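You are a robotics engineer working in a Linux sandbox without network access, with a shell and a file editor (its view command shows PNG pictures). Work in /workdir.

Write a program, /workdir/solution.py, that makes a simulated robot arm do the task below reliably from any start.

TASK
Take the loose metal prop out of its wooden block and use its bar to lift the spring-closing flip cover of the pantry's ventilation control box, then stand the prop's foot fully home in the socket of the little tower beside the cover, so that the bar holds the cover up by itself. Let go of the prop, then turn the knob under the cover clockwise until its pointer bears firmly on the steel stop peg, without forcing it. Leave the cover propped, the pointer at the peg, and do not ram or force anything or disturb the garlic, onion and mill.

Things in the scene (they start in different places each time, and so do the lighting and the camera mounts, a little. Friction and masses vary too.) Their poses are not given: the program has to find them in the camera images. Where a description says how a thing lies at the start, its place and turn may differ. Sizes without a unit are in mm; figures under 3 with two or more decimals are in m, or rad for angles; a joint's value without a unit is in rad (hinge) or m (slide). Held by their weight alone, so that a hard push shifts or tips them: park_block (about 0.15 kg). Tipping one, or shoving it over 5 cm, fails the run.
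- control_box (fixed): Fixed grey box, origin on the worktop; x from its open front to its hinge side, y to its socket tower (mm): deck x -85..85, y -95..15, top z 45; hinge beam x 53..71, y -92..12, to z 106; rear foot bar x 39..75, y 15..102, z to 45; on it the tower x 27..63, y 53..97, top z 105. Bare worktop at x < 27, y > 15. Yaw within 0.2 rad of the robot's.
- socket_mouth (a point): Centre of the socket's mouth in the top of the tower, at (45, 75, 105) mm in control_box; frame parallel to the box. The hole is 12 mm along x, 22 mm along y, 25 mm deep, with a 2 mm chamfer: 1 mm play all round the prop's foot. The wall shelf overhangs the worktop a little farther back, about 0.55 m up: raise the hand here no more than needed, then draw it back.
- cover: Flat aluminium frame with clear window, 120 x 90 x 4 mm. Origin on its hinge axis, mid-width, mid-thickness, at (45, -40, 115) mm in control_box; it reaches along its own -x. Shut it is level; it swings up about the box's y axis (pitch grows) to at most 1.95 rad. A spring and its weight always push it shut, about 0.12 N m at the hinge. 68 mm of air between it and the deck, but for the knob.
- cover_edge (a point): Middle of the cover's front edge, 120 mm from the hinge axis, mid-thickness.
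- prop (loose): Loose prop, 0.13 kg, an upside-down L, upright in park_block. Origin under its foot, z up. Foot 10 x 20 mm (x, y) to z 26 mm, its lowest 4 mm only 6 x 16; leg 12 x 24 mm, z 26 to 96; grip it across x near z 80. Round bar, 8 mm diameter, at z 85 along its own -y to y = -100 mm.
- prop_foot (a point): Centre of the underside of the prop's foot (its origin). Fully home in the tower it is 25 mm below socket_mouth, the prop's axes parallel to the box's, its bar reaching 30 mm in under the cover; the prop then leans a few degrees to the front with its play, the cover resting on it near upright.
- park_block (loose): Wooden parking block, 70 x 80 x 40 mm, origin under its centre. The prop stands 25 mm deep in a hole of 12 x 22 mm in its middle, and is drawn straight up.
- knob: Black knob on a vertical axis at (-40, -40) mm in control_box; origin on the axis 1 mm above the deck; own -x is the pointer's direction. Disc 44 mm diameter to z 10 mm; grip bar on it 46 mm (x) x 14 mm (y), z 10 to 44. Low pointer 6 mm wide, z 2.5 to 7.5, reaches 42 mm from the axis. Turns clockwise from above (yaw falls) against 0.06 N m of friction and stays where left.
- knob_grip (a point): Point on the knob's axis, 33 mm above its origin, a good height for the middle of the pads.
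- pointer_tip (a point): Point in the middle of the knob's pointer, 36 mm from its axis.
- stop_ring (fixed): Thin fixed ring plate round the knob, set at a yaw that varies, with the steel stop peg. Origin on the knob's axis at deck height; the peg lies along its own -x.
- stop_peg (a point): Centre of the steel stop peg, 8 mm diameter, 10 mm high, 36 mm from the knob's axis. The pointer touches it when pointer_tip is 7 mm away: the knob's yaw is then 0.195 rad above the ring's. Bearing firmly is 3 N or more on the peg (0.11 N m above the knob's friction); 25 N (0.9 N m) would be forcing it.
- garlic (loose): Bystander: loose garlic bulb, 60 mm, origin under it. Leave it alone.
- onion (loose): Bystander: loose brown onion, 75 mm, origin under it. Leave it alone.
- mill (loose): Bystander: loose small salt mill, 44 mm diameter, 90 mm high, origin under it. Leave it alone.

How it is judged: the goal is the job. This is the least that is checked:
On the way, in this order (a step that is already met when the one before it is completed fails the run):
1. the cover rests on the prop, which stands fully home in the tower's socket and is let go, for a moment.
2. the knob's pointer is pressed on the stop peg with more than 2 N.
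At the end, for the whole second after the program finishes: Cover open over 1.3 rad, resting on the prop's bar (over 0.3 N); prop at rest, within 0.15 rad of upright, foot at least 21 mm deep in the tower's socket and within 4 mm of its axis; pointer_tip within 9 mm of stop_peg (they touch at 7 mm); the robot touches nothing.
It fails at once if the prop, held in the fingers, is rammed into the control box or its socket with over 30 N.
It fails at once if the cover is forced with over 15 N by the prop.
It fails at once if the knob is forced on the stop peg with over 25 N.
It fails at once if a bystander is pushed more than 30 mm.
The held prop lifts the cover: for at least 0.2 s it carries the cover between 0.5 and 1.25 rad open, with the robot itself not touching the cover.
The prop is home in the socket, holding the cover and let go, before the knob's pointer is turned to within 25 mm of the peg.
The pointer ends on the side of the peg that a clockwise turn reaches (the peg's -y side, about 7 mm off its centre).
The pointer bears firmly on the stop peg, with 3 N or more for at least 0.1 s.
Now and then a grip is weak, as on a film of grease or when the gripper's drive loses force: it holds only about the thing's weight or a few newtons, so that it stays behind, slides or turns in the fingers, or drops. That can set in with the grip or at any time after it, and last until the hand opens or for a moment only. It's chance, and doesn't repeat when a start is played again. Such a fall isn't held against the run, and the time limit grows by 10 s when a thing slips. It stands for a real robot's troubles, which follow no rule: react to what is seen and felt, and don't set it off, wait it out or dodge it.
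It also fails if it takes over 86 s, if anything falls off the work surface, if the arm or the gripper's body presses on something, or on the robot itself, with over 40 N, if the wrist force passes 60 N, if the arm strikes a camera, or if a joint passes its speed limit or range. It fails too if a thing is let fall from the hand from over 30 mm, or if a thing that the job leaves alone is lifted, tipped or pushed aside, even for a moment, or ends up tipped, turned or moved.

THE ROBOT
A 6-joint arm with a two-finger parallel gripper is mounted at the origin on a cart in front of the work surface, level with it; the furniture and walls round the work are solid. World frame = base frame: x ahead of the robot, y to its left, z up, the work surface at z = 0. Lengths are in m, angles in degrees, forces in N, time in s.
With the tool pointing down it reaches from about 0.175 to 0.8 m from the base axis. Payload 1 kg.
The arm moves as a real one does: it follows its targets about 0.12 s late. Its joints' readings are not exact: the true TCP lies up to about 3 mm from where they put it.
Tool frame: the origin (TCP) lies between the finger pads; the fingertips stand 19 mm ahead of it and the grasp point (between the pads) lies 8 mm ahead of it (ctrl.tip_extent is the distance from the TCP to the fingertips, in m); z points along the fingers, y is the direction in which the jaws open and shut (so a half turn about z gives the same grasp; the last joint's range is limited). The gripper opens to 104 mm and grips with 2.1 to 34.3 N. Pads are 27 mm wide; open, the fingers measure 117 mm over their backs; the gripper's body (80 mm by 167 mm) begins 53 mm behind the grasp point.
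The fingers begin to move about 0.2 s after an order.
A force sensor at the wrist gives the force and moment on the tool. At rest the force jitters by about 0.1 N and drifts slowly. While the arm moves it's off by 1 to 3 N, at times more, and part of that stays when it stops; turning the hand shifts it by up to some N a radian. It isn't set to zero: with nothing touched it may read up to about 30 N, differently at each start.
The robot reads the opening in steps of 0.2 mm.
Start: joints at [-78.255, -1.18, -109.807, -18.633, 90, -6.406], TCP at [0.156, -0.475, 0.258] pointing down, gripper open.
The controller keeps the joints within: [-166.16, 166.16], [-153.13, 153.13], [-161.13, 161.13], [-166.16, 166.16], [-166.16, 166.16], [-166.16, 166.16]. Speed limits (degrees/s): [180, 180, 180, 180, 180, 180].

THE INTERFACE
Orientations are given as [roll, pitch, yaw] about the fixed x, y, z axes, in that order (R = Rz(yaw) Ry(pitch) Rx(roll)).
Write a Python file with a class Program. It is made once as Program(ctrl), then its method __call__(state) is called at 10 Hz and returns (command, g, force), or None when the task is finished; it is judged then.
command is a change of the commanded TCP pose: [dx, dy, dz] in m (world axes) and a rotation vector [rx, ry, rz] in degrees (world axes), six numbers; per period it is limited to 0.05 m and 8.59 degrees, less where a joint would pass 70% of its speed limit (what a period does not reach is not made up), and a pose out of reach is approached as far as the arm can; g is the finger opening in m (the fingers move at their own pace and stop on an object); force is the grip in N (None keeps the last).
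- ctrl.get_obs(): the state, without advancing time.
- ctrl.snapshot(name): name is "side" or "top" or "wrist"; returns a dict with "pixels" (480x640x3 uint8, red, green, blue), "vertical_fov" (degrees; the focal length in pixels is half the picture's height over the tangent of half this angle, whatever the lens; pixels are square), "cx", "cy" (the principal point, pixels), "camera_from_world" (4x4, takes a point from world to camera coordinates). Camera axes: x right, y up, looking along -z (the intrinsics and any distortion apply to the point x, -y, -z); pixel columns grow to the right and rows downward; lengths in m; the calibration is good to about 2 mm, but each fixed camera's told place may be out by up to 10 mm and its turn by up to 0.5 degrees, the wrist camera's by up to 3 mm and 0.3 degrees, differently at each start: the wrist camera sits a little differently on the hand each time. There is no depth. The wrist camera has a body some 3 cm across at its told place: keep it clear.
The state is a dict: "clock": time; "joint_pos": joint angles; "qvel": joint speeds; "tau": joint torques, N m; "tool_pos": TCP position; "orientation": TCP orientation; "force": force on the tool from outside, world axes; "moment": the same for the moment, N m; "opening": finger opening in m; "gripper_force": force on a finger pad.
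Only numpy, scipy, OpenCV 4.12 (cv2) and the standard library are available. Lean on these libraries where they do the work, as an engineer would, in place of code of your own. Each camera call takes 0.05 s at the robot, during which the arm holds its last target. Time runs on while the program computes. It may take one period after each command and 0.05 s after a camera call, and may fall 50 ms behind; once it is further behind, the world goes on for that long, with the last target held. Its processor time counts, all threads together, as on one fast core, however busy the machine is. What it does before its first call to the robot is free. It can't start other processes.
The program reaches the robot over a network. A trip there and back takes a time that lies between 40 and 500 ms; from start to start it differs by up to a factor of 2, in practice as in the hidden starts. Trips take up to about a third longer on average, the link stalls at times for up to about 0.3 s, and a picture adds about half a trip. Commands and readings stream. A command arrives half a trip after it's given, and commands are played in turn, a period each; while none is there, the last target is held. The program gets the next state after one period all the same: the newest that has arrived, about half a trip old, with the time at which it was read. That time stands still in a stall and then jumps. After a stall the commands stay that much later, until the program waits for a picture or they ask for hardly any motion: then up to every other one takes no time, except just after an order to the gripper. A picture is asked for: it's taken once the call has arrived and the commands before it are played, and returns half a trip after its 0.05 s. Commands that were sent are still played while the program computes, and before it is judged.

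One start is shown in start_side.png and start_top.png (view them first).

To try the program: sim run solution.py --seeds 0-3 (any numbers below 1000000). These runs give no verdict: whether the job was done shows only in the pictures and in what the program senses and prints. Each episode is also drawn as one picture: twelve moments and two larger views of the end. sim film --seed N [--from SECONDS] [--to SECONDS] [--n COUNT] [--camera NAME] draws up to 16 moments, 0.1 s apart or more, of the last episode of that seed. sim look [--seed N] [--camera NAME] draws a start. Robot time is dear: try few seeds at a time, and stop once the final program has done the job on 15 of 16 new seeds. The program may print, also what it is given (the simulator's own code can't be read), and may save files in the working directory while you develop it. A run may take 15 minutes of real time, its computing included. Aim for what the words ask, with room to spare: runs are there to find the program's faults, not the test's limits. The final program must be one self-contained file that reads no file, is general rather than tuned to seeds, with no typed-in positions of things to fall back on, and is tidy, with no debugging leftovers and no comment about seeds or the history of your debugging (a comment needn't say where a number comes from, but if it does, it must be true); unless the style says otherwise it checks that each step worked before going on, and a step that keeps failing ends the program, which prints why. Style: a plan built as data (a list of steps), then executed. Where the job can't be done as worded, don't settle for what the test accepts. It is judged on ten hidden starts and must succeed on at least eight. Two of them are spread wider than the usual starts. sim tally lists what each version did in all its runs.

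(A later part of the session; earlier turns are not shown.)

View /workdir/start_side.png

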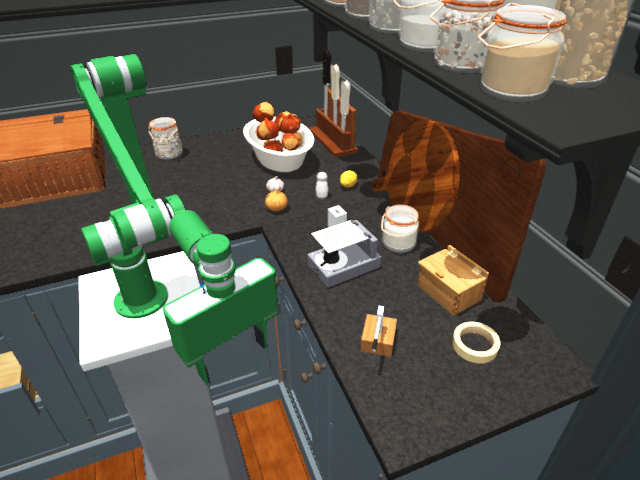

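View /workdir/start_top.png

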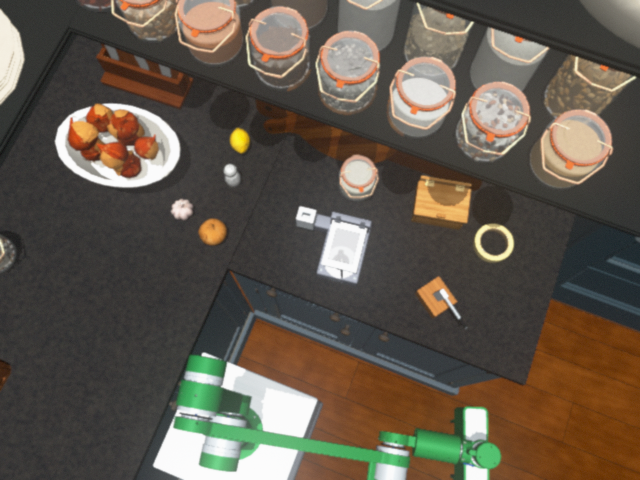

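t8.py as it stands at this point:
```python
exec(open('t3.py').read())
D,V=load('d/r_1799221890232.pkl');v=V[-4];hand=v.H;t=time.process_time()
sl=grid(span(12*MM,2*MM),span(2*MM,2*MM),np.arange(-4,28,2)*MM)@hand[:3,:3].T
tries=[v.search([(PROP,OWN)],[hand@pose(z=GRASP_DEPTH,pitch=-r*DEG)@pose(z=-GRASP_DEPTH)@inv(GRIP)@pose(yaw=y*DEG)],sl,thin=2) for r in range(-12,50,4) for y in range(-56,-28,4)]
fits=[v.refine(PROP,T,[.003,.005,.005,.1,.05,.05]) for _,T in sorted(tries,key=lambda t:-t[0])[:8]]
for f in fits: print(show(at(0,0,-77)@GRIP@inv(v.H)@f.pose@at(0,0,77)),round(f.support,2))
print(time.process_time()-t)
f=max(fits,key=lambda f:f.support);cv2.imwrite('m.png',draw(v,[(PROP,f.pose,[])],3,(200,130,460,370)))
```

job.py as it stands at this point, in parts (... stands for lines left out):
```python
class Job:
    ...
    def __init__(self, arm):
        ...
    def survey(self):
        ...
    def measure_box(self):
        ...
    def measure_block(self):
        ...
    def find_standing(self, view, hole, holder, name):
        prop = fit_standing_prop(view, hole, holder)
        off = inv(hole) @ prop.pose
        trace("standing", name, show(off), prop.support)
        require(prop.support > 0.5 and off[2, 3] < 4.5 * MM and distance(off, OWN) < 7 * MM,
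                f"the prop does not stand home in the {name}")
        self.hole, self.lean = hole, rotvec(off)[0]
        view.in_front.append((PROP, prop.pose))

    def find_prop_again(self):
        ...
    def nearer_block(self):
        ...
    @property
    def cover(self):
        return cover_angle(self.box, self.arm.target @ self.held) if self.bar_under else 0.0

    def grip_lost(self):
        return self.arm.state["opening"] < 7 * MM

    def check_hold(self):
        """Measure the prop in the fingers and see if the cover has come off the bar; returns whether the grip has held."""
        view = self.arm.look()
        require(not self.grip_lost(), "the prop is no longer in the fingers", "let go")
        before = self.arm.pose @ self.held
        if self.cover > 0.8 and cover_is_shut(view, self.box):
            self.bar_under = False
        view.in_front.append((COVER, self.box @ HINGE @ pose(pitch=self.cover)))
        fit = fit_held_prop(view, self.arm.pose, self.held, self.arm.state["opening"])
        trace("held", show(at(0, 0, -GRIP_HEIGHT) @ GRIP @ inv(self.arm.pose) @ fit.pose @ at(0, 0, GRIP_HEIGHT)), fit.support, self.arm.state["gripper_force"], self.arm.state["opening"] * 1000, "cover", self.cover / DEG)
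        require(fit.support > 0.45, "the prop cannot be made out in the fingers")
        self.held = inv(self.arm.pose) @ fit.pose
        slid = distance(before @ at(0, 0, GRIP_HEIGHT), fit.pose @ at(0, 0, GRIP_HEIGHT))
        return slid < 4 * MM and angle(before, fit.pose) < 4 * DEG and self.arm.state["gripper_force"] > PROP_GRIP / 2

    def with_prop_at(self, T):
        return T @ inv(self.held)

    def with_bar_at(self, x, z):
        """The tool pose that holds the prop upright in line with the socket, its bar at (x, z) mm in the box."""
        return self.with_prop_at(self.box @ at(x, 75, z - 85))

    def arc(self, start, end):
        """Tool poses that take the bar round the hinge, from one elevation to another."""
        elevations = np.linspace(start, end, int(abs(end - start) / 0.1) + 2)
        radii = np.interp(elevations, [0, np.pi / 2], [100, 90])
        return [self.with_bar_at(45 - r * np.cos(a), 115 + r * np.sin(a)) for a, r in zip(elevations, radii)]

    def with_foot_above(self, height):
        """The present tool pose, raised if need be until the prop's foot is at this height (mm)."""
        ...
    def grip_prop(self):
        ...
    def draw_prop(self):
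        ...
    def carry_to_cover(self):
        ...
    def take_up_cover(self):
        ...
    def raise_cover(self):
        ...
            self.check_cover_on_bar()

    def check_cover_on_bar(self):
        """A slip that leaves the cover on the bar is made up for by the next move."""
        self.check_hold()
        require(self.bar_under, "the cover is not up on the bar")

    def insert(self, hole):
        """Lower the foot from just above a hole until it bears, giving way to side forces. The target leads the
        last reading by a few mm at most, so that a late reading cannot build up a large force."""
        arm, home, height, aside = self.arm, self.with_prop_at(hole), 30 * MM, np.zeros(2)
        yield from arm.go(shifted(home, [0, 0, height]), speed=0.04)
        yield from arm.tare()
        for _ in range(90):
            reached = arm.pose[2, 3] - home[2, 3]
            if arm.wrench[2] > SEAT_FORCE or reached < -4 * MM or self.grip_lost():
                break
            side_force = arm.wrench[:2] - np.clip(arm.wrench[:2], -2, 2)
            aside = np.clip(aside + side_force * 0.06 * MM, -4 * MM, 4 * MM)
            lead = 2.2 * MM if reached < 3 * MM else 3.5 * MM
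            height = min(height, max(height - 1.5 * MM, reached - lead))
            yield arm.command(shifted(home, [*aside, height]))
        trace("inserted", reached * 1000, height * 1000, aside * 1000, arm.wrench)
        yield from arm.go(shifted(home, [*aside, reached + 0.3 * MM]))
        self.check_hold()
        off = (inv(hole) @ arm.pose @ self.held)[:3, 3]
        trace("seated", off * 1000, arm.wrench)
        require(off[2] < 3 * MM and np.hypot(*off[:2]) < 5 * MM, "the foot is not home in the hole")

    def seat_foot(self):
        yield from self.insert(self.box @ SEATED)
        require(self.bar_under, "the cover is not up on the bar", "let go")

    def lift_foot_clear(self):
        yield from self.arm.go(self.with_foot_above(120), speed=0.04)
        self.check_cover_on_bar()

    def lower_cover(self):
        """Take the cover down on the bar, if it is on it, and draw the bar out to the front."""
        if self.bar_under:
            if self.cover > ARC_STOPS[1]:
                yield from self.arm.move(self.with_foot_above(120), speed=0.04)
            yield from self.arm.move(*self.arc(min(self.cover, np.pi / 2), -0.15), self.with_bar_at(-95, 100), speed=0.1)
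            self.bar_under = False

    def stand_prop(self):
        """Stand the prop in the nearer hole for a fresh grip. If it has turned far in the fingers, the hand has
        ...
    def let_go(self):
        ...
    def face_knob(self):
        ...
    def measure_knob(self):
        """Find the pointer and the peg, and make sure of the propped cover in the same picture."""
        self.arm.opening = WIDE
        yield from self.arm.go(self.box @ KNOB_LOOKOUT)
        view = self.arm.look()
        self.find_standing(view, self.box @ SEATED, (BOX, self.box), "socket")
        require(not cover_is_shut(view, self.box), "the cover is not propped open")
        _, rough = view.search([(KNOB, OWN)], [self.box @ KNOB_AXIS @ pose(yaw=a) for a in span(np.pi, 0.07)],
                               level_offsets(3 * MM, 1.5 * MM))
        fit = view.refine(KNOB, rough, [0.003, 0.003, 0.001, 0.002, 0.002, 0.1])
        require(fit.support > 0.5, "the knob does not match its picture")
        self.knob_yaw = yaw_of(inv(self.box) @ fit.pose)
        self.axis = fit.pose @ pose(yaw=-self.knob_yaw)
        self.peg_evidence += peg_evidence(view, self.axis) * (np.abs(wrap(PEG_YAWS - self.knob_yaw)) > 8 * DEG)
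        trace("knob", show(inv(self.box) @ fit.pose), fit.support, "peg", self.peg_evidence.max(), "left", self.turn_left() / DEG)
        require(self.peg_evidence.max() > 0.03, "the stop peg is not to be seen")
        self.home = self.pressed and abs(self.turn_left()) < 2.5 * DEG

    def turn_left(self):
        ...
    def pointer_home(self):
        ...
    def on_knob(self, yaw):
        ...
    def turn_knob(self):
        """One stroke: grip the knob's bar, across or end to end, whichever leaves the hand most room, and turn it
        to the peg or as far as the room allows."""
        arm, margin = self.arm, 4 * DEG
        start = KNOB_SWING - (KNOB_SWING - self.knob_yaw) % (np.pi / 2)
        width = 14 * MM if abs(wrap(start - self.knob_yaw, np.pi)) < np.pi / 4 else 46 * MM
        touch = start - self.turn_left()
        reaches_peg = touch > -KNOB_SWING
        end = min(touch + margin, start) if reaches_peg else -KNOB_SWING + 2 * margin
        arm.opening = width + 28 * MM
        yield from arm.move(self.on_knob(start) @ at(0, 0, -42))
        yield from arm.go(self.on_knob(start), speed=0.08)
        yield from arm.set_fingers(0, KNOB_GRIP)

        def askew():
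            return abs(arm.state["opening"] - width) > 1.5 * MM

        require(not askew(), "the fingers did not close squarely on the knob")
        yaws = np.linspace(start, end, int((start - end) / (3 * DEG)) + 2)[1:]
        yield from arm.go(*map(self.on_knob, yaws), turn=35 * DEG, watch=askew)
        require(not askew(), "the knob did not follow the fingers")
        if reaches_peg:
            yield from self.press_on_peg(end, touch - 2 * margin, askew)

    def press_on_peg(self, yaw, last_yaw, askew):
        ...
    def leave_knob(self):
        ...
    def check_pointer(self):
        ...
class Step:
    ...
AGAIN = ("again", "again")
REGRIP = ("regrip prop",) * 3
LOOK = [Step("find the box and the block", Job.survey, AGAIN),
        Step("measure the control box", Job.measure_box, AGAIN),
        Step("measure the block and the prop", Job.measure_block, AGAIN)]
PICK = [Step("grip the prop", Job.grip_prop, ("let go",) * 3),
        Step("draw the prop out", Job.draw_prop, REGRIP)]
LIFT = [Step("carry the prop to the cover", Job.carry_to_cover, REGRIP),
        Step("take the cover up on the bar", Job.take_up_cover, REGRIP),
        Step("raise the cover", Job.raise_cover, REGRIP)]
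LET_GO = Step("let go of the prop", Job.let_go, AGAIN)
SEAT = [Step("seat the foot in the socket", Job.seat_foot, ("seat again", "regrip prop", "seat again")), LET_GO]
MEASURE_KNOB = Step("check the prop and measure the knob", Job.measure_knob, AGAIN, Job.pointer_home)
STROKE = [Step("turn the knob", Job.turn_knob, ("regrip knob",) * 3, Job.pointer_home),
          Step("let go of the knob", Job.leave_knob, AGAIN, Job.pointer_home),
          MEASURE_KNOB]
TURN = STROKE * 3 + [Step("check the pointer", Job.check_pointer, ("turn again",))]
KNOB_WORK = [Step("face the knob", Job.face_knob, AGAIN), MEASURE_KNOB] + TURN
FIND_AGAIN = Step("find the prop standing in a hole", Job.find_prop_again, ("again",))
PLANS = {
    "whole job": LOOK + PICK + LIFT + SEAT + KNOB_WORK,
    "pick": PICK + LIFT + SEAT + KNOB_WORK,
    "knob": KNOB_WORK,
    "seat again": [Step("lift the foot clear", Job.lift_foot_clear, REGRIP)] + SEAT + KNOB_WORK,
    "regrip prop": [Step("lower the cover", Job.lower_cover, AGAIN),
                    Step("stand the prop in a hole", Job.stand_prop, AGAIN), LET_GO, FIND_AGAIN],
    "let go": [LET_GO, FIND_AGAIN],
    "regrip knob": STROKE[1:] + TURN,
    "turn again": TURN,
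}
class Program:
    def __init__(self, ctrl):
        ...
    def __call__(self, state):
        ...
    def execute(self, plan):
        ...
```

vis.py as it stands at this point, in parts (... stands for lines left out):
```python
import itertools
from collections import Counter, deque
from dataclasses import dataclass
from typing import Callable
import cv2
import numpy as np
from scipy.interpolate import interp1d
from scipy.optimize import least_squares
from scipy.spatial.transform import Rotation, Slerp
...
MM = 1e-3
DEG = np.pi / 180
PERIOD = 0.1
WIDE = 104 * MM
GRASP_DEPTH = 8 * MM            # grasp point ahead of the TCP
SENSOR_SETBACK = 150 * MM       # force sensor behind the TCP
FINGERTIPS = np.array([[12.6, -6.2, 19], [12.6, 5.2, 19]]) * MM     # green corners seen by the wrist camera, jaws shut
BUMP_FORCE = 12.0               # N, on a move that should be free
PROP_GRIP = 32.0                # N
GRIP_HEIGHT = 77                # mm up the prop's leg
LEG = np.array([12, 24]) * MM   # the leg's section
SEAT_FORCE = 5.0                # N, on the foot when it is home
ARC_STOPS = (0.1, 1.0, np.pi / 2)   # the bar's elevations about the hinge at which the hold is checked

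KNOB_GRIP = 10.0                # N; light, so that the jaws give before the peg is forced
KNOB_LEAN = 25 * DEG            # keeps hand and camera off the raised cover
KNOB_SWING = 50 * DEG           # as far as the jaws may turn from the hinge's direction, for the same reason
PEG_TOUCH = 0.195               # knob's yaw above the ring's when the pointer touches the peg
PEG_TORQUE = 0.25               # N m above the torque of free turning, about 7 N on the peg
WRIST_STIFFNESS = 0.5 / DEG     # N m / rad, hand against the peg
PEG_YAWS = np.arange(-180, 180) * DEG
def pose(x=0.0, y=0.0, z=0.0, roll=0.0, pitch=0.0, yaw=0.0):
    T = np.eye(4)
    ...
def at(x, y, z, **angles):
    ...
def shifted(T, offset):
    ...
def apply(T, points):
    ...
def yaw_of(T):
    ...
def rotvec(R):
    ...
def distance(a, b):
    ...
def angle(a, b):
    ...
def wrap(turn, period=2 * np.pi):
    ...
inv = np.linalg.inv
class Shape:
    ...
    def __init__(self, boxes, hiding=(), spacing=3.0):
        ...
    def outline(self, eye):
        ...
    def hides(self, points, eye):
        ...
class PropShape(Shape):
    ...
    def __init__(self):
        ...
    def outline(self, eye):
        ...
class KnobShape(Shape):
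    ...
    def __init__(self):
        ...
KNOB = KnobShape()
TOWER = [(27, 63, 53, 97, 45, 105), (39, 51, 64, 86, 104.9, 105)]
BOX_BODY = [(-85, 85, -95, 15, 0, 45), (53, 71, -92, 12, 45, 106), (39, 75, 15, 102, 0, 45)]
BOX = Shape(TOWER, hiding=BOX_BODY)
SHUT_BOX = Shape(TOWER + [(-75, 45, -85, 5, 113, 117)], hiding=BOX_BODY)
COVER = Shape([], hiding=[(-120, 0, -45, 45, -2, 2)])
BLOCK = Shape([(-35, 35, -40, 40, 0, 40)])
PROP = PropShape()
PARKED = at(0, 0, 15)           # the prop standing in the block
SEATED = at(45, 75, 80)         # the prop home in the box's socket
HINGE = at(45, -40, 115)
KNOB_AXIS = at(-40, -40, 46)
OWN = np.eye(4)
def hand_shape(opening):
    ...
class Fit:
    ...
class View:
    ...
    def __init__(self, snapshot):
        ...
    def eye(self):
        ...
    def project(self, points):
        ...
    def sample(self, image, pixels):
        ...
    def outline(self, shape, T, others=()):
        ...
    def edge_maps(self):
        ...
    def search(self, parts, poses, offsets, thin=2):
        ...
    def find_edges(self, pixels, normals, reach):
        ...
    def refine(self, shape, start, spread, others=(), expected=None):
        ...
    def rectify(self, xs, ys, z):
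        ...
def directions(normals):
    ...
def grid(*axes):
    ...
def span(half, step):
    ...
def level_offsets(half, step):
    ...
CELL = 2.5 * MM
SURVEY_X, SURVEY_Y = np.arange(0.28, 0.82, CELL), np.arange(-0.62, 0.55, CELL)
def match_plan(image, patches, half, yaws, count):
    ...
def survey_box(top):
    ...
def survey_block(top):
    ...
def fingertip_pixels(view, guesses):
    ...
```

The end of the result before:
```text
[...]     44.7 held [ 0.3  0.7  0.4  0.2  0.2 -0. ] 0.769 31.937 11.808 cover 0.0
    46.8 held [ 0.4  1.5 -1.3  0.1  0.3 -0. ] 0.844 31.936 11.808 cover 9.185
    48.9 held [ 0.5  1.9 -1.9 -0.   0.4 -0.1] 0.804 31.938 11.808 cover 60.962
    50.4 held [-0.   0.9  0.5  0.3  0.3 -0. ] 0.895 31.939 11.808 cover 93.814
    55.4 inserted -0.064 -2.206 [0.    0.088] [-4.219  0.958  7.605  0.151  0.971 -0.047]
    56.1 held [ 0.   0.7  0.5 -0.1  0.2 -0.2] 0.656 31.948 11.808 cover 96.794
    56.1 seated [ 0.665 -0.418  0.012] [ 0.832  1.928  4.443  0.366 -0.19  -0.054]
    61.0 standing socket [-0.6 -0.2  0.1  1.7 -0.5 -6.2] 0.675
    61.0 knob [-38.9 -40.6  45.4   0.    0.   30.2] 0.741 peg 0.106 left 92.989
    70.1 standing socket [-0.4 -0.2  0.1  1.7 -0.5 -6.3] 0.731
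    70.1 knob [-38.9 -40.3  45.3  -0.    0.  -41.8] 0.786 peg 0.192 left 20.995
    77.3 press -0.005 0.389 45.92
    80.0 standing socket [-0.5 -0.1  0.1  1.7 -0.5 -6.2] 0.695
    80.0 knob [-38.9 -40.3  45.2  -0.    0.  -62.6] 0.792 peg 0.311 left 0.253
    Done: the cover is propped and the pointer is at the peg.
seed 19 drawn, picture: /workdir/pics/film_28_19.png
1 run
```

```bash
cd /workdir; cat > t8.py <<'E'
exec(open('t3.py').read())
D,V=load('d/r_1799222041446.pkl');B=D['vars']['box'];ims=[]
for v in V:
    t=v.st['clock']
    if v.st['opening']>.02 and t>4.5 or 5<t<19: continue
    oth=[]
    if t>5:
        f=fit_held_prop(v,v.H,inv(GRIP),v.st['opening']);oth=[(PROP,f.pose)]
    g=v.refine(BOX,B,[.002,.002,.0003,.0005,.0005,.002],oth)
    print(round(t,1),show(inv(B@SEATED)@g.pose@SEATED),round(g.support,2),show(inv(B@SEATED)@f.pose) if oth else '')
    if t<5 or 45<t<50: ims.append(draw(v,[(BOX,B,oth)]+[(a,b,[]) for a,b in oth],6,(200,200,330,330)))
for st,T,w in D['log']:
    if 47.2<st['clock']<49: print(round(st['clock'],2),show(inv(B@SEATED)@T@GRIP.__class__(inv(GRIP).shape,buffer=inv(GRIP).copy()))[:3],show(inv(B@SEATED)@tool(st)@inv(GRIP)),w)
D,V=load('d/r_1799222042013.pkl');i2=[draw(v,[],6,(255,220,385,350)) for v in V[-4:-2]]
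D,V=load('d/r_1799222042061.pkl');i2.append(draw(V[1],[],3,(120,50,380,310)))
cv2.imwrite('m.png',np.vstack([np.hstack(ims[:3]),np.hstack(i2)]))
E
python3 t8.py
```

View /workdir/m.png

```text
4.0 [-0. -0. -0.  0.  0. -0.] 0.88 
19.2 [-0.2  0.  -0.  -0.   0.  -0. ] 0.73 [-50.8  -0.3  29.4  -0.1  -0.   -0.1]
38.1 [-0.1  0.8  0.  -0.  -0.   0. ] 0.95 [-0.1  0.1 35.1 -0.9  0.1 -0. ]
40.2 [ 0.4 -0.5  0.1  0.   0.  -0. ] 0.95 [-137.7   -0.3  -39.6   -0.1    0.    -0. ]
42.4 [ 0.3 -0.2  0.2  0.   0.  -0. ] 0.73 [-99.4  -0.5 -38.6   0.2  -0.2   0. ]
44.4 [-0.2  0.1 -0.  -0.   0.  -0. ] 0.81 [-50.7  -0.2  29.5   0.1  -0.1   0. ]
45.9 [-0.1  0.8 -0.  -0.  -0.  -0. ] 0.95 [ 0.3  0.4 39.6  0.  -0.2  0. ]
49.0 [-0.1  0.8  0.  -0.  -0.  -0. ] 1.0 [ 1.1 -0.2 20.8 -0.1 -0.3  0. ]
50.2 [-0.1  0.8  0.  -0.  -0.   0. ] 0.97 [ 0.   0.6 40.   0.1 -0.1  0.1]
52.9 [-0.1  0.8  0.  -0.  -0.  -0. ] 0.95 [ 0.8 -0.2 20.9 -0.  -0.2  0.1]
59.3 [-0.1  0.8  0.  -0.  -0.   0. ] 0.96 [-0.1 -0.5 55.1  0.1 -0.1  0.2]
64.4 [ 0.1  0.9  0.  -0.  -0.  -0. ] 0.87 [ 0.1 -0.5  2.2  0.2 -0.3  0.2]
71.6 [-0.   0.8 -0.  -0.  -0.  -0. ] 0.98 [ 0.   0.8 35.2 -0.5  0.1  0. ]
73.7 [ 0.4 -0.5  0.1  0.   0.  -0. ] 0.98 [-137.5   -0.9  -39.6   -0.2    0.    -0.1]
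47.41 [ 0.2 -0.2 24.9] [ 0.2 -0.3 28.3  0.9 -0.3  0.1] [-0.185 -0.078  0.097  0.006  0.029 -0.008]
47.52 [ 0.2 -0.2 24.6] [ 0.3 -0.3 28.1  0.9 -0.3  0.1] [-0.015 -0.201 -0.16   0.004  0.017 -0.008]
47.62 [ 0.2 -0.2 23.6] [ 0.2 -0.3 27.1  0.9 -0.3  0.1] [ 0.178 -0.053 -0.085  0.013  0.005  0.008]
47.71 [ 0.2 -0.2 22.8] [ 0.2 -0.3 26.3  0.9 -0.3  0.1] [-0.193 -0.146 -0.063  0.007  0.028 -0.013]
47.82 [ 0.2 -0.2 21.4] [ 0.2 -0.3 24.9  0.9 -0.3  0.1] [ 0.022 -0.359  0.709  0.001  0.02  -0.02 ]
47.92 [ 0.2 -0.2 20.2] [ 0.2 -0.3 23.7  0.9 -0.3  0.1] [-0.603 -0.177  0.273  0.004  0.043 -0.017]
48.02 [ 0.2 -0.2 19.2] [ 0.2 -0.3 22.8  0.9 -0.3  0.1] [-0.341 -0.121  0.634 -0.004  0.05  -0.031]
48.12 [ 0.2 -0.2 18. ] [ 0.2 -0.3 21.5  0.9 -0.3  0.1] [-0.167  0.147  0.544  0.008  0.053 -0.014]
48.22 [ 0.2 -0.2 17.3] [ 0.6 -0.3 20.8  0.9 -0.3  0.1] [-0.421  0.031  2.145 -0.002  0.195 -0.023]
48.31 [ 0.2 -0.2 17.2] [ 1.2 -0.2 20.7  0.9 -0.5  0.1] [-1.341 -0.011  3.857 -0.03   0.282 -0.027]
48.42 [ 0.2 -0.2 19. ] [ 1.6 -0.2 20.5  0.9 -0.6  0.1] [-3.465  0.068  7.257 -0.077  0.802 -0.018]
48.52 [ 0.2 -0.2 20.8] [ 1.8 -0.2 20.4  0.9 -0.6  0.1] [-4.642  0.05   8.844 -0.079  1.082 -0.017]
48.61 [ 0.2 -0.2 20.8] [ 1.8 -0.2 20.3  0.9 -0.6  0.1] [-4.826  0.164  8.98  -0.082  1.11  -0.017]
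48.72 [ 0.2 -0.2 20.8] [ 1.5 -0.2 20.3  0.9 -0.5  0.1] [-2.667 -0.233  7.362 -0.047  0.585 -0.001]
48.82 [ 0.2 -0.2 21.1] [ 1.3 -0.2 20.5  0.9 -0.5  0.1] [ 0.503 -0.047  4.733  0.018 -0.267  0.003]
```

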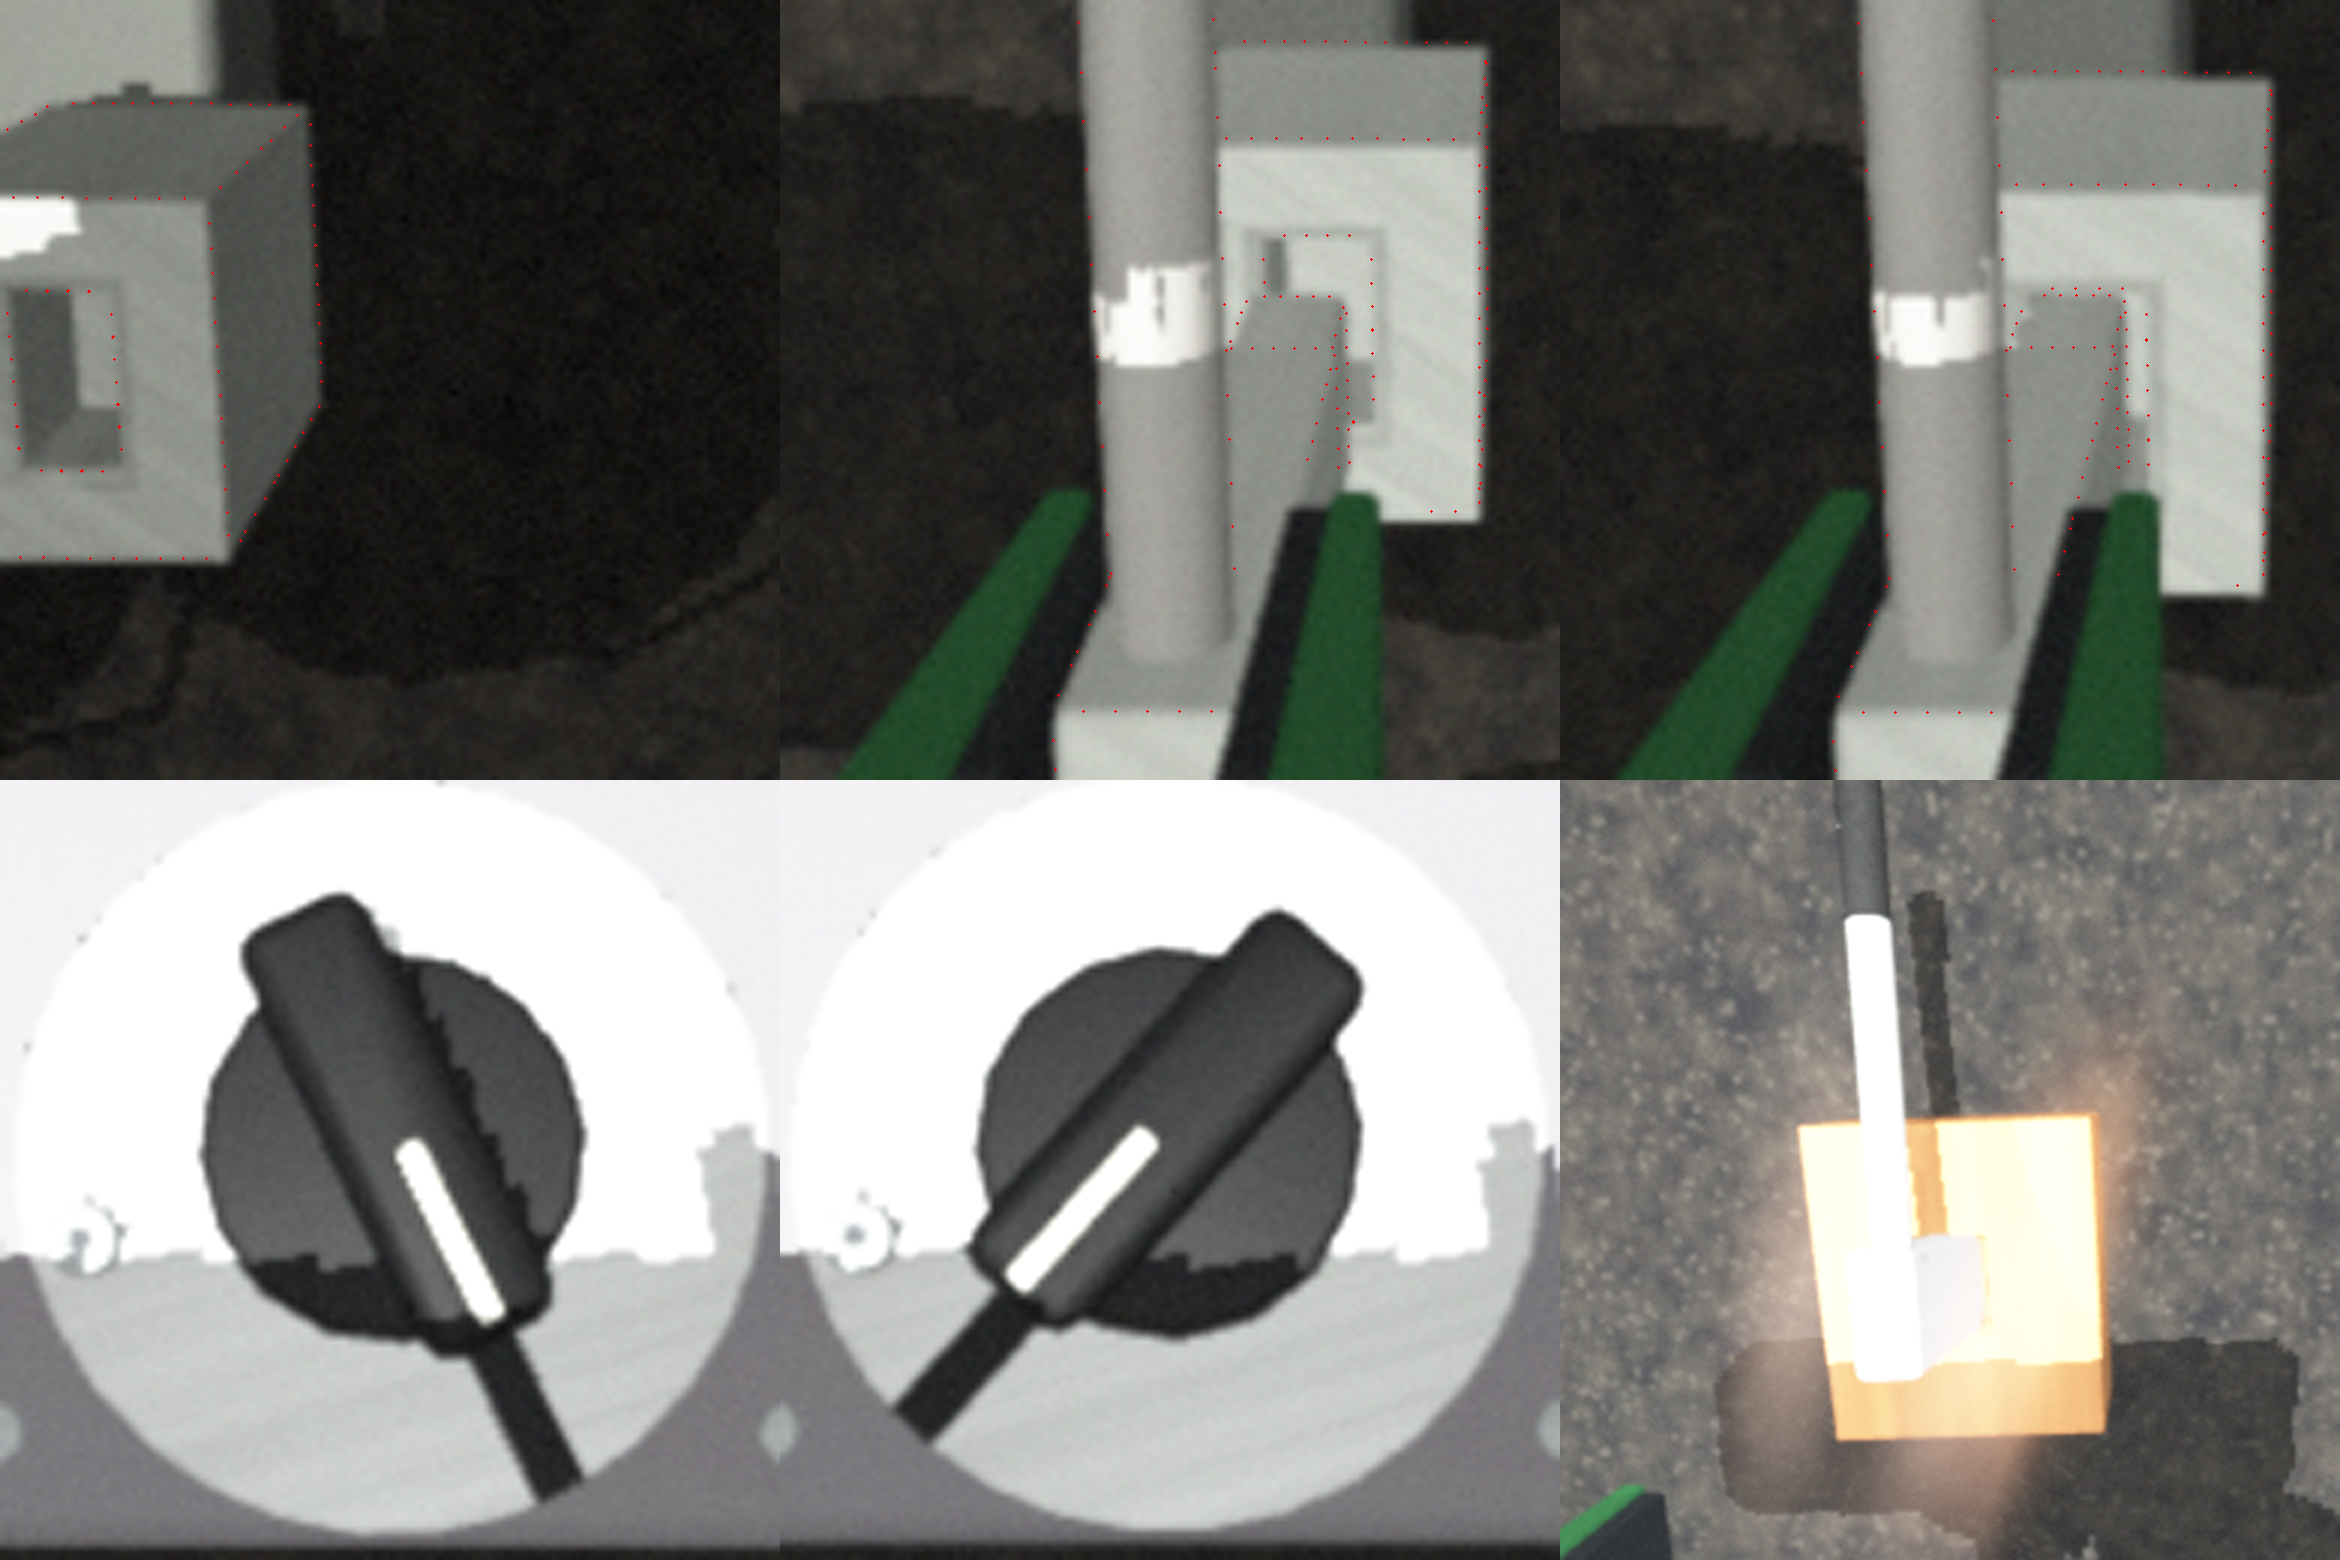

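```bash
cd /workdir; cat > t8.py <<'E'
exec(open('t3.py').read())
trace=lambda *a:0
for f in sorted(glob.glob('d/r_*'))[2:]:
    D,V=load(f);B=D['vars']['box']
    if 'axis' not in D['vars']: continue
    o=[];tot=0
    for v in V:
        h=(inv(B)@v.H)[:3,3]
        if abs(h[1]-.02)>.07 or h[2]<.12 or cover_is_shut(v,B) or v.st['opening']<.02 and h[0]<-.03: continue
        e=peg_evidence(v,B@KNOB_AXIS if h[1]>0 else D['vars']['axis']);far=np.abs(wrap(PEG_YAWS-PEG_YAWS[e.argmax()]))>8*DEG
        o.append('%s%d %.2f/%.2f'%('' if h[1]>0 else '*',PEG_YAWS[e.argmax()]/DEG,e.max(),e[far].max()))
    print(' | '.join(o[:7]))
E
python3 t8.py
```

```text
-76 0.07/0.05 | -76 0.06/0.05 | *-76 0.10/0.02 | *-76 0.09/0.02 | *-76 0.10/0.02 | *-76 0.10/0.02
-84 0.08/0.06 | -92 0.11/0.10 | *-85 0.09/0.01 | *-85 0.11/0.00 | *-85 0.12/0.01 | *-85 0.11/0.02
-82 0.14/0.07 | -82 0.17/0.10 | *-82 0.15/0.00 | *-82 0.14/0.00 | *-82 0.14/0.00 | *-82 0.13/0.00
-82 0.15/0.12 | -82 0.21/0.12 | *-82 0.15/0.01 | *-82 0.16/0.00 | *-82 0.15/0.01 | *-82 0.15/0.00
-78 0.18/0.14 | -78 0.22/0.12 | *-78 0.13/0.00 | *-78 0.14/0.00 | *-78 0.13/0.01 | *-78 0.14/0.00
-84 0.16/0.12 | -84 0.24/0.13 | *-85 0.15/0.01 | *-85 0.16/0.00 | *-85 0.15/0.00 | *-85 0.15/0.00
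-65 0.12/0.10 | -75 0.13/0.08 | *-67 0.13/0.00 | *-67 0.12/0.01 | *-67 0.12/0.01 | *-67 0.12/0.00
-77 0.23/0.11 | -77 0.23/0.13 | *-78 0.18/0.03 | *-78 0.18/0.02 | *-78 0.17/0.00 | *-78 0.16/0.01
-83 0.16/0.01 | -82 0.11/0.04 | -82 0.25/0.08 | *-83 0.09/0.01 | *-83 0.10/0.01 | *-83 0.11/0.01
-67 0.12/0.00 | -67 0.14/0.11 | -67 0.20/0.12 | *-67 0.14/0.01 | *-67 0.13/0.01 | *-67 0.13/0.00
-64 0.18/0.00 | -64 0.18/0.08 | -64 0.20/0.08 | *-65 0.17/0.01 | *-65 0.18/0.01 | *-65 0.18/0.01
-86 0.12/0.01 | -85 0.15/0.03 | -85 0.16/0.02 | *-86 0.13/0.02 | *-86 0.13/0.02 | *-86 0.15/0.03
-73 0.16/0.04 | -73 0.18/0.03 | -73 0.20/0.03 | *-73 0.03/0.01 | *-73 0.10/0.02 | *-73 0.10/0.01 | *-73 0.11/0.01
-74 0.16/0.00 | -74 0.19/0.03 | -74 0.21/0.05 | *-74 0.10/0.01 | *-74 0.09/0.01 | *-74 0.12/0.00
```

```bash
cd /workdir; python3 - <<'E'
s=open('job.py').read()
a=s.index('    def check_hold');b=s.index('    def with_prop_at')
s=s[:a]+'''    def check_hold(self):
        """Measure the prop in the fingers and see if the cover has come off the bar; returns whether the grip
        has held. What else the picture shows well, the socket or the peg, is noted too."""
        arm, view = self.arm, self.arm.look()
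        require(not self.grip_lost(), "the prop is no longer in the fingers", "let go")
        if self.cover > 0.8 and cover_is_shut(view, self.box):
            self.bar_under = False
        view.in_front.append((COVER, self.box @ HINGE @ pose(pitch=self.cover)))
        before = arm.pose @ self.held
        fit = fit_held_prop(view, arm.pose, self.held, arm.state["opening"])
        trace("held", show(at(0, 0, -GRIP_HEIGHT) @ GRIP @ inv(self.arm.pose) @ fit.pose @ at(0, 0, GRIP_HEIGHT)), fit.support, self.arm.state["gripper_force"], self.arm.state["opening"] * 1000, "cover", self.cover / DEG)
        require(fit.support > 0.45, "the prop cannot be made out in the fingers")
        self.held = inv(arm.pose) @ fit.pose
        foot = (inv(self.box @ SEATED) @ fit.pose)[:3, 3]
        if np.hypot(*foot[:2]) < 15 * MM:
            tower = view.refine(BOX, self.box, [2 * MM, 2 * MM, 0.3 * MM, 5e-4, 5e-4, 2e-3], [(PROP, fit.pose)])
            trace("tower", show(inv(self.box @ SEATED) @ tower.pose @ SEATED), tower.support)
            if tower.support > 0.6:
                self.box = tower.pose
        if self.cover > 0.8 and foot[2] > 25 * MM:
            self.peg_evidence += peg_evidence(view, self.box @ KNOB_AXIS)
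        slid = distance(before @ at(0, 0, GRIP_HEIGHT), fit.pose @ at(0, 0, GRIP_HEIGHT))
        return slid < 4 * MM and angle(before, fit.pose) < 4 * DEG and arm.state["gripper_force"] > PROP_GRIP / 2

'''+s[b:]
a=s.index('    def insert');b=s.index('    def seat_foot')
s=s[:a]+'''    def insert(self, hole):
        """Stand the foot in a hole. The rim does not guide it in, so if it lands there, try again a little aside."""
        arm, height = self.arm, 30 * MM
        for nudge in NUDGES:
            home = self.with_prop_at(hole @ at(*nudge, 0))
            yield from arm.go(shifted(home, [0, 0, height]), speed=0.04)
            yield from arm.tare()
            reached = yield from self.lower_until_it_bears(home)
            if reached < 15 * MM or self.grip_lost():
                break
            height = min(reached + 2 * MM, 30 * MM)
        yield from arm.go(shifted(arm.target, [0, 0, home[2, 3] + reached + 0.3 * MM - arm.target[2, 3]]))
        self.check_hold()
        off = (inv(hole) @ arm.pose @ self.held)[:3, 3]
        trace("seated", off * 1000, arm.wrench)
        require(off[2] < 3 * MM and np.hypot(*off[:2]) < 5 * MM, "the foot is not home in the hole")

    def lower_until_it_bears(self, home):
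        """Lower the tool towards home, giving way to side forces; returns the height left. The target leads the
        last reading by a few mm at most, so that a late reading cannot build up a large force."""
        arm, aside = self.arm, np.zeros(2)
        height = arm.target[2, 3] - home[2, 3]
        for _ in range(90):
            reached = arm.pose[2, 3] - home[2, 3]
            if arm.wrench[2] > SEAT_FORCE or reached < -4 * MM or self.grip_lost():
                break
            side_force = arm.wrench[:2] - np.clip(arm.wrench[:2], -2, 2)
            aside = np.clip(aside + side_force * 0.06 * MM, -4 * MM, 4 * MM)
            lead = 2.2 * MM if reached < 3 * MM else 3.5 * MM
            height = min(height, max(height - 1.5 * MM, reached - lead))
            yield arm.command(shifted(home, [*aside, height]))
        trace("inserted", reached * 1000, height * 1000, aside * 1000, arm.wrench)
        return reached

'''+s[b:]
s=s.replace('''            height = min(reached + 2 * MM, 30 * MM)
''','''            height = min(reached + 2 * MM, 30 * MM)
            yield from arm.move(shifted(home, [0, 0, height]))
''').replace('''        yield from arm.go(shifted(arm.target, [0, 0, home[2, 3] + reached + 0.3 * MM - arm.target[2, 3]]))
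''','').replace('''            height = min(reached + 2 * MM, 30 * MM)
            yield from arm.move(shifted(home, [0, 0, height]))
''','''            height = min(reached + 2.5 * MM, 30 * MM)
            yield from arm.move(shifted(home, [0, 0, height]))
        yield from arm.settle()
''').replace('''        return reached
''','''        yield arm.command(shifted(home, [*aside, reached + 0.3 * MM]))
        return reached
''')
s=s.replace('''        self.knob_yaw = yaw_of(inv(self.box) @ fit.pose)
''','''        first, self.knob_yaw = self.knob_yaw is None, yaw_of(inv(self.box) @ fit.pose)
''')
s=s.replace('''        self.peg_evidence += peg_evidence(view, self.axis) * (np.abs(wrap(PEG_YAWS - self.knob_yaw)) > 8 * DEG)
''','''        self.peg_evidence += peg_evidence(view, self.axis)
        # Spots on the knob itself can pass for the peg, most of all in the slanting pictures from the tower.
        self.peg_evidence[np.abs(wrap(PEG_YAWS - self.knob_yaw)) < (30 if first else 5) * DEG] = 0
''').replace("< 2.5 * DEG","< 3 * DEG")
s=s.replace('''        arm, margin = self.arm, 4 * DEG
''','''        arm, margin, self.pressed = self.arm, 4 * DEG, False
''').replace("prop.support > 0.5 and","prop.support > 0.45 and")
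open('job.py','w').write(s)
s=open('vis.py').read()
s=s.replace("ARC_STOPS =","NUDGES = [(0, 0), (0, 1.3), (0, -1.3), (1.3, 0), (-1.3, 0), (1.3, 1.3), (-1.3, 1.3), (-1.3, -1.3), (1.3, -1.3)]  # mm\nARC_STOPS =")
open('vis.py','w').write(s)
E
sh mk.sh None dev.py; sh mk.sh None f1.py; sed -i 's/yield from self.insert(self.box @ SEATED)/yield from self.insert(self.box @ SEATED @ at(-1.7, 0, 0))/' f1.py;  sh mk.sh None f2.py; sed -i 's/yield from self.insert(self.box @ SEATED)/yield from self.insert(self.box @ SEATED @ at(0, 1.8, 0))/' f2.py
sim run f1.py --seeds 20 > o1 & sim run f2.py --seeds 21 > o2 & sim run dev.py --seeds 17 > o3; wait; cat o1 o2 o3 | grep -v grey
```

```text
seed 20: ran (69.18 s, 2.03 s of it while the program computed)
  peaks (forces smoothed over 0.04 s; joint_speed as a share of its limit): {'wrist_N': 8.55, 'joint_speed': 0.49}
  printed:
    LOG /workdir/d/r_1799222283476.pkl
    0.0 survey 0.61 0.532
    3.8 box [547.4 -56.    0.2   0.   -0.    0.2] 0.859 [-0.415  0.395  1.382]
    5.5 block [ 502.7 -238.7    1.2   -0.    -0.     5.4] 0.954
    5.5 standing block [-0.1  1.3 -0.1  5.9  0.4 -0.2] 0.759
    10.1 held [-0.  -0.1  0.4  0.  -0.   0.1] 0.717 32.0 11.808 cover 0.0
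    13.3 held [ 0.   0.   0.8  0.3 -0.   0.3] 0.788 32.0 11.808 cover 0.0
    15.5 held [ 0.1  0.9 -1.9  8.3 -0.   0.1] 0.842 32.0 11.808 cover 9.185
    15.5 s, take the cover up on the bar: the prop slipped under the cover's load
    19.6 held [ 0.   0.2 -1.4  8.4 -0.1  0.2] 0.858 32.0 11.808 cover 0.0
    19.6 tower [-0.   0.4  0.  -0.  -0.   0. ] 0.718
    23.9 inserted 0.207 -1.904 [0. 0.] [-3.382 -0.263  6.127 -0.147  0.822 -0.112]
    24.3 held [ 0.1  0.8 -1.2  8.5 -0.1  0.4] 0.801 32.0 11.808 cover 0.0
    24.3 tower [-0.1  0.1  0.   0.  -0.   0. ] 0.88
    24.3 seated [0.747 0.907 0.368] [ 0.548  0.104  4.409 -0.105 -0.093  0.008]
    27.3 standing socket [ 1.4  1.3  1.1  6.  -2.1 -0.1] 0.806
    31.9 held [ 0.   0.1  0.7  0.3 -0.   0.1] 0.838 31.996 11.808 cover 0.0
    31.9 tower [-0.   0.1  0.   0.  -0.  -0. ] 0.871
    33.9 held [ 0.1 -0.1  1.6  0.3  0.   0.2] 0.853 31.996 11.808 cover 0.0
    36.2 held [-0.1 -0.4  1.2  0.5 -0.   0.2] 0.844 31.996 11.808 cover 9.185
    38.3 held [-0.2 -0.5  1.5  0.6 -0.   0.2] 0.812 31.996 11.808 cover 60.962
    39.8 held [-0.  -0.   0.8  0.4  0.   0.1] 0.812 31.996 11.808 cover 93.814
    39.8 tower [-0.3 -0.1 -0.   0.  -0.  -0. ] 0.755
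    43.8 inserted 0.09 -2.061 [0.386 0.   ] [-2.292  0.072  7.828 -0.002  0.507 -0.069]
    44.2 held [ 0.  -0.   0.9  0.6  0.  -0. ] 0.762 32.001 11.808 cover 95.295
    44.2 tower [0.5 0.  0.  0.  0.  0. ] 0.721
    44.2 seated [0.808 0.451 0.189] [ 0.827 -0.323  6.596 -0.025 -0.212 -0.053]
    49.2 standing socket [-1.4 -1.8  1.5  0.4 -1.7 -6.2] 0.699
    49.2 knob [-40.5 -41.3  45.8   0.   -0.   21.5] 0.721 peg 0.496 left 74.32
    57.7 standing socket [-1.2 -1.9  1.7  0.4 -1.8 -6.3] 0.683
    57.7 knob [-40.7 -41.1  45.6   0.    0.  -42.1] 0.698 peg 0.68 left 10.69
    64.2 press -0.018 0.452 45.92
    67.4 standing socket [-1.2 -1.9  1.8  0.5 -1.9 -6.2] 0.686
    67.4 knob [-40.5 -41.2  45.6   0.    0.  -52.6] 0.714 peg 0.858 left 0.267
    Done: the cover is propped and the pointer is at the peg.
seed 20 drawn, picture: /workdir/pics/film_30_20.png
1 run
seed 21: ran (50.52 s, 1.72 s of it while the program computed)
  peaks (forces smoothed over 0.04 s; joint_speed as a share of its limit): {'wrist_N': 7.59, 'joint_speed': 0.55}
  printed:
    LOG /workdir/d/r_1799222284064.pkl
    0.0 survey 0.584 0.539
    4.2 box [548.1  59.9   0.2   0.   -0.   -8.7] 0.976 [-1.142  0.456  1.016]
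    6.8 block [ 520.5 -357.7    0.3    0.    -0.     7.5] 0.786
    6.8 standing block [ 2.4  1.3  1.   5.8 -2.3  0.2] 0.775
    11.3 held [0.1 0.2 0.9 0.6 0.1 0.1] 0.78 31.989 11.808 cover 0.0
    15.6 held [0.2 0.6 0.8 0.4 0.2 0.2] 0.777 31.989 11.808 cover 0.0
    17.8 held [0.1 0.3 0.5 0.6 0.3 0.2] 0.823 31.989 11.808 cover 9.185
    19.8 held [0.1 0.4 0.3 0.3 0.3 0.2] 0.878 31.99 11.808 cover 60.962
    21.3 held [0.  0.4 0.7 0.6 0.3 0.2] 0.754 31.99 11.808 cover 93.814
    21.3 tower [ 0.   0.2 -0.  -0.  -0.  -0. ] 0.925
    25.1 inserted 0.246 -1.926 [0. 0.] [-2.208 -0.568  5.353 -0.153  0.554 -0.061]
    25.6 held [ 0.   0.2  0.2 -0.7  0.3 -0. ] 0.698 31.996 11.808 cover 96.77
    25.6 tower [ 0.6  0.2  0.  -0.  -0.  -0. ] 0.773
    25.6 seated [ 0.827 -2.029 -0.225] [ 0.312  0.226  5.212 -0.052 -0.133 -0.057]
    30.5 standing socket [ 0.5 -1.2 -0.2 -0.1 -1.6 -6.7] 0.699
    30.5 knob [-39.9 -41.3  45.5   0.    0.   15.5] 0.753 peg 0.335 left 87.303
    38.5 standing socket [ 0.5 -1.2 -0.1 -0.1 -1.6 -6.7] 0.687
    38.5 knob [-40.  -41.1  45.7  -0.   -0.  -42.6] 0.672 peg 0.418 left 29.252
    46.3 press -1.69 0.549 46.084
    48.8 standing socket [ 0.5 -1.1 -0.  -0.1 -1.6 -6.7] 0.703
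    48.8 knob [-40.  -41.   45.7  -0.   -0.  -72.5] 0.746 peg 0.492 left -0.646
    Done: the cover is propped and the pointer is at the peg.
seed 21 drawn, picture: /workdir/pics/film_31_21.png
1 run
seed 17: ran (50.73 s, 1.7 s of it while the program computed)
  peaks (forces smoothed over 0.04 s; joint_speed as a share of its limit): {'wrist_N': 7.97, 'joint_speed': 0.44}
  printed:
    LOG /workdir/d/r_1799222283338.pkl
    0.0 survey 0.639 0.527
    4.0 box [527.7  -5.5   0.3   0.    0.   -3.2] 0.919 [-1.97   0.907  1.892]
    6.5 block [ 444.9 -377.1    1.4    0.    -0.   -17.3] 0.961
    6.5 standing block [ 0.1  1.2 -0.6  5.7  0.5 -0.3] 0.696
    11.1 held [ 0.2  0.4 -0.2  0.6  0.1  0.1] 0.863 31.993 11.808 cover 0.0
    15.2 held [ 0.3  0.7 -0.3  0.5  0.1  0.2] 0.785 31.993 11.808 cover 0.0
    17.2 held [ 0.3  0.7 -0.8  0.6  0.1  0.1] 0.834 31.993 11.808 cover 9.185
    19.3 held [ 0.2  0.7 -0.7  0.5  0.1  0.1] 0.826 31.993 11.808 cover 60.962
    20.8 held [ 0.2  0.6 -0.4  0.7  0.1  0.1] 0.77 31.993 11.808 cover 93.814
    20.8 tower [-0.   0.9 -0.  -0.  -0.   0. ] 0.952
    24.8 inserted 0.268 -1.9 [0. 0.] [-2.272 -0.162  6.294 -0.056  0.714 -0.088]
    25.3 held [ 0.4  0.6 -0.4  0.6  0.1 -0.1] 0.712 31.995 11.808 cover 96.767
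    25.3 tower [ 0.4  0.1  0.  -0.   0.   0. ] 0.815
    25.3 seated [ 0.855 -0.051  0.203] [ 1.083  0.37   5.095  0.01  -0.096 -0.078]
    30.4 standing socket [-1.4 -2.4 -0.1  0.  -0.1 -6.9] 0.722
    30.4 knob [-39.8 -41.6  45.6   0.    0.   20.7] 0.68 peg 0.404 left 81.506
    38.7 standing socket [-1.6 -2.4  0.   0.   0.2 -7.1] 0.726
    38.7 knob [-39.6 -41.2  45.8  -0.    0.  -42. ] 0.689 peg 0.51 left 18.82
    46.1 press -0.617 0.542 45.92
    49.0 standing socket [-1.5 -2.5  0.1  0.   0.  -7.1] 0.714
    49.0 knob [-39.8 -41.3  45.6  -0.    0.  -61. ] 0.745 peg 0.624 left -0.174
    Done: the cover is propped and the pointer is at the peg.
seed 17 drawn, picture: /workdir/pics/film_32_17.png
1 run
```

```bash
cd /workdir; python3 - <<'E'
s=open('job.py').read()
s=s.replace("The rim does not guide it in, so if it lands there, try again a little aside.","If it catches on the rim, lift it off and try again a little aside.")
s=s.replace("if np.hypot(*foot[:2]) < 15 * MM:","if np.hypot(*foot[:2]) < 15 * MM and foot[2] > 25 * MM:")
open('job.py','w').write(s)
E
cat > t9.py <<'E'
exec(open('t3.py').read())
for f in sorted(glob.glob('d/r_*'))[int(sys.argv[1]):]:
    D=pickle.load(open(f,'rb'))
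    if 'axis' not in D['vars']: continue
    A=D['vars']['axis'][:3,3];L=[x for x in D['log'][-110:] if abs(x[0]['opening']-.046)<.002 or abs(x[0]['opening']-.014)<.002]
    T=np.array([w[5]+np.cross(apply(tool(st),[0,0,-.15])-A,w[:3])[2] for st,_,w in L])
    print(f[-10:],T[-11:].round(2))
E
python3 t9.py 2
sh mk.sh None f1.py; sed -i 's/yield from self.insert(self.box @ SEATED)/yield from self.insert(self.box @ SEATED @ at(0, -1.8, 0))/' f1.py;  sh mk.sh None f2.py; sed -i 's/yield from self.insert(self.box @ SEATED)/yield from self.insert(self.box @ SEATED @ at(2.4, 0, 0))/' f2.py
sim run f1.py --seeds 17 > o1 & sim run f2.py --seeds 22 > o2; wait; cat o1 o2 | grep -E "seed|peak|insert|seated|press|Done| s, "
```

```text
096453.pkl [-0.01  0.01  0.01  0.01  0.17  0.37  0.47  0.47  0.48  0.49  0.49]
096524.pkl [-0.02 -0.03 -0.04 -0.01  0.21  0.38  0.41  0.42  0.45  0.47  0.47]
191983.pkl [0.03 0.02 0.04 0.13 0.32 0.38 0.32 0.38 0.42 0.42 0.38]
192093.pkl [0.02 0.01 0.02 0.01 0.07 0.29 0.42 0.48 0.52 0.53 0.56]
192318.pkl [0.01 0.01 0.01 0.01 0.11 0.33 0.37 0.44 0.44 0.45 0.46]
192427.pkl [-0.05 -0.03 -0.03 -0.    0.24  0.31  0.33  0.35  0.35  0.39  0.42]
261878.pkl [ 0.01 -0.02 -0.01  0.03  0.15  0.34  0.3   0.39  0.4   0.45  0.46]
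265046.pkl [ 0.04 -0.    0.01  0.02  0.16  0.32  0.43  0.48  0.48  0.49  0.47]
638648.pkl [-0.02 -0.    0.03  0.19  0.34  0.34  0.35  0.35  0.35  0.35  0.35]
638701.pkl [-0.03 -0.04  0.    0.16  0.33  0.38  0.38  0.41  0.43  0.42  0.43]
638968.pkl [0.08 0.07 0.13 0.31 0.53 0.54 0.56 0.55 0.56 0.56 0.56]
775766.pkl [0.02 0.04 0.02 0.16 0.34 0.46 0.51 0.51 0.52 0.52 0.53]
042013.pkl [0.07 0.15 0.22 0.23 0.26 0.26 0.27 0.29 0.29 0.29 0.3 ]
042061.pkl [-0.02 -0.02  0.14  0.28  0.31  0.33  0.36  0.39  0.38  0.38 -0.05]
283338.pkl [-0.03  0.01  0.16  0.32  0.45  0.48  0.52  0.54  0.52  0.54  0.53]
283476.pkl [0.03 0.03 0.17 0.38 0.43 0.45 0.45 0.45 0.45 0.46 0.47]
284064.pkl [0.01 0.05 0.05 0.19 0.34 0.46 0.52 0.55 0.55 0.54 0.58]
seed 17: ran (52.66 s, 1.68 s of it while the program computed)
  peaks (forces smoothed over 0.04 s; joint_speed as a share of its limit): {'wrist_N': 10.35, 'joint_speed': 0.54}
    22.9 inserted 20.889 17.513 [0. 0.] [-4.468 -0.241  7.998 -0.131  0.982 -0.041]
    26.9 inserted 0.163 -1.99 [0. 0.] [-1.438  0.775  5.148 -0.009  0.428 -0.064]
    27.4 seated [0.791 1.519 0.175] [ 0.719  0.399  4.911 -0.004 -0.175 -0.058]
    48.2 press -0.523 0.545 45.92
    Done: the cover is propped and the pointer is at the peg.
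seed 17 drawn, picture: /workdir/pics/film_34_17.png
seed 22: ran (58.88 s, 1.59 s of it while the program computed)
  peaks (forces smoothed over 0.04 s; joint_speed as a share of its limit): {'wrist_N': 13.75, 'joint_speed': 0.56}
    23.1 inserted 21.006 17.565 [-0.003  0.   ] [-4.947 -0.728  8.184 -0.149  1.181 -0.033]
    25.1 inserted 21.077 17.675 [0. 0.] [-3.457 -0.446  5.552 -0.082  0.803 -0.008]
    27.1 inserted 21.044 17.658 [0. 0.] [-4.363 -0.706  6.328 -0.114  1.083 -0.004]
    28.9 inserted 21.152 17.677 [-0.284  0.   ] [-6.349 -1.184  5.39  -0.314  1.605 -0.017]
    32.5 inserted 0.073 -2.045 [-0.004  0.   ] [-5.124 -0.85   6.151 -0.138  1.177 -0.043]
    32.9 seated [-1.141 -0.827 -0.038] [-3.905 -0.538  7.058 -0.111  0.835 -0.047]
    54.3 press -0.556 0.403 45.92
    Done: the cover is propped and the pointer is at the peg.
seed 22 drawn, picture: /workdir/pics/film_33_22.png
```

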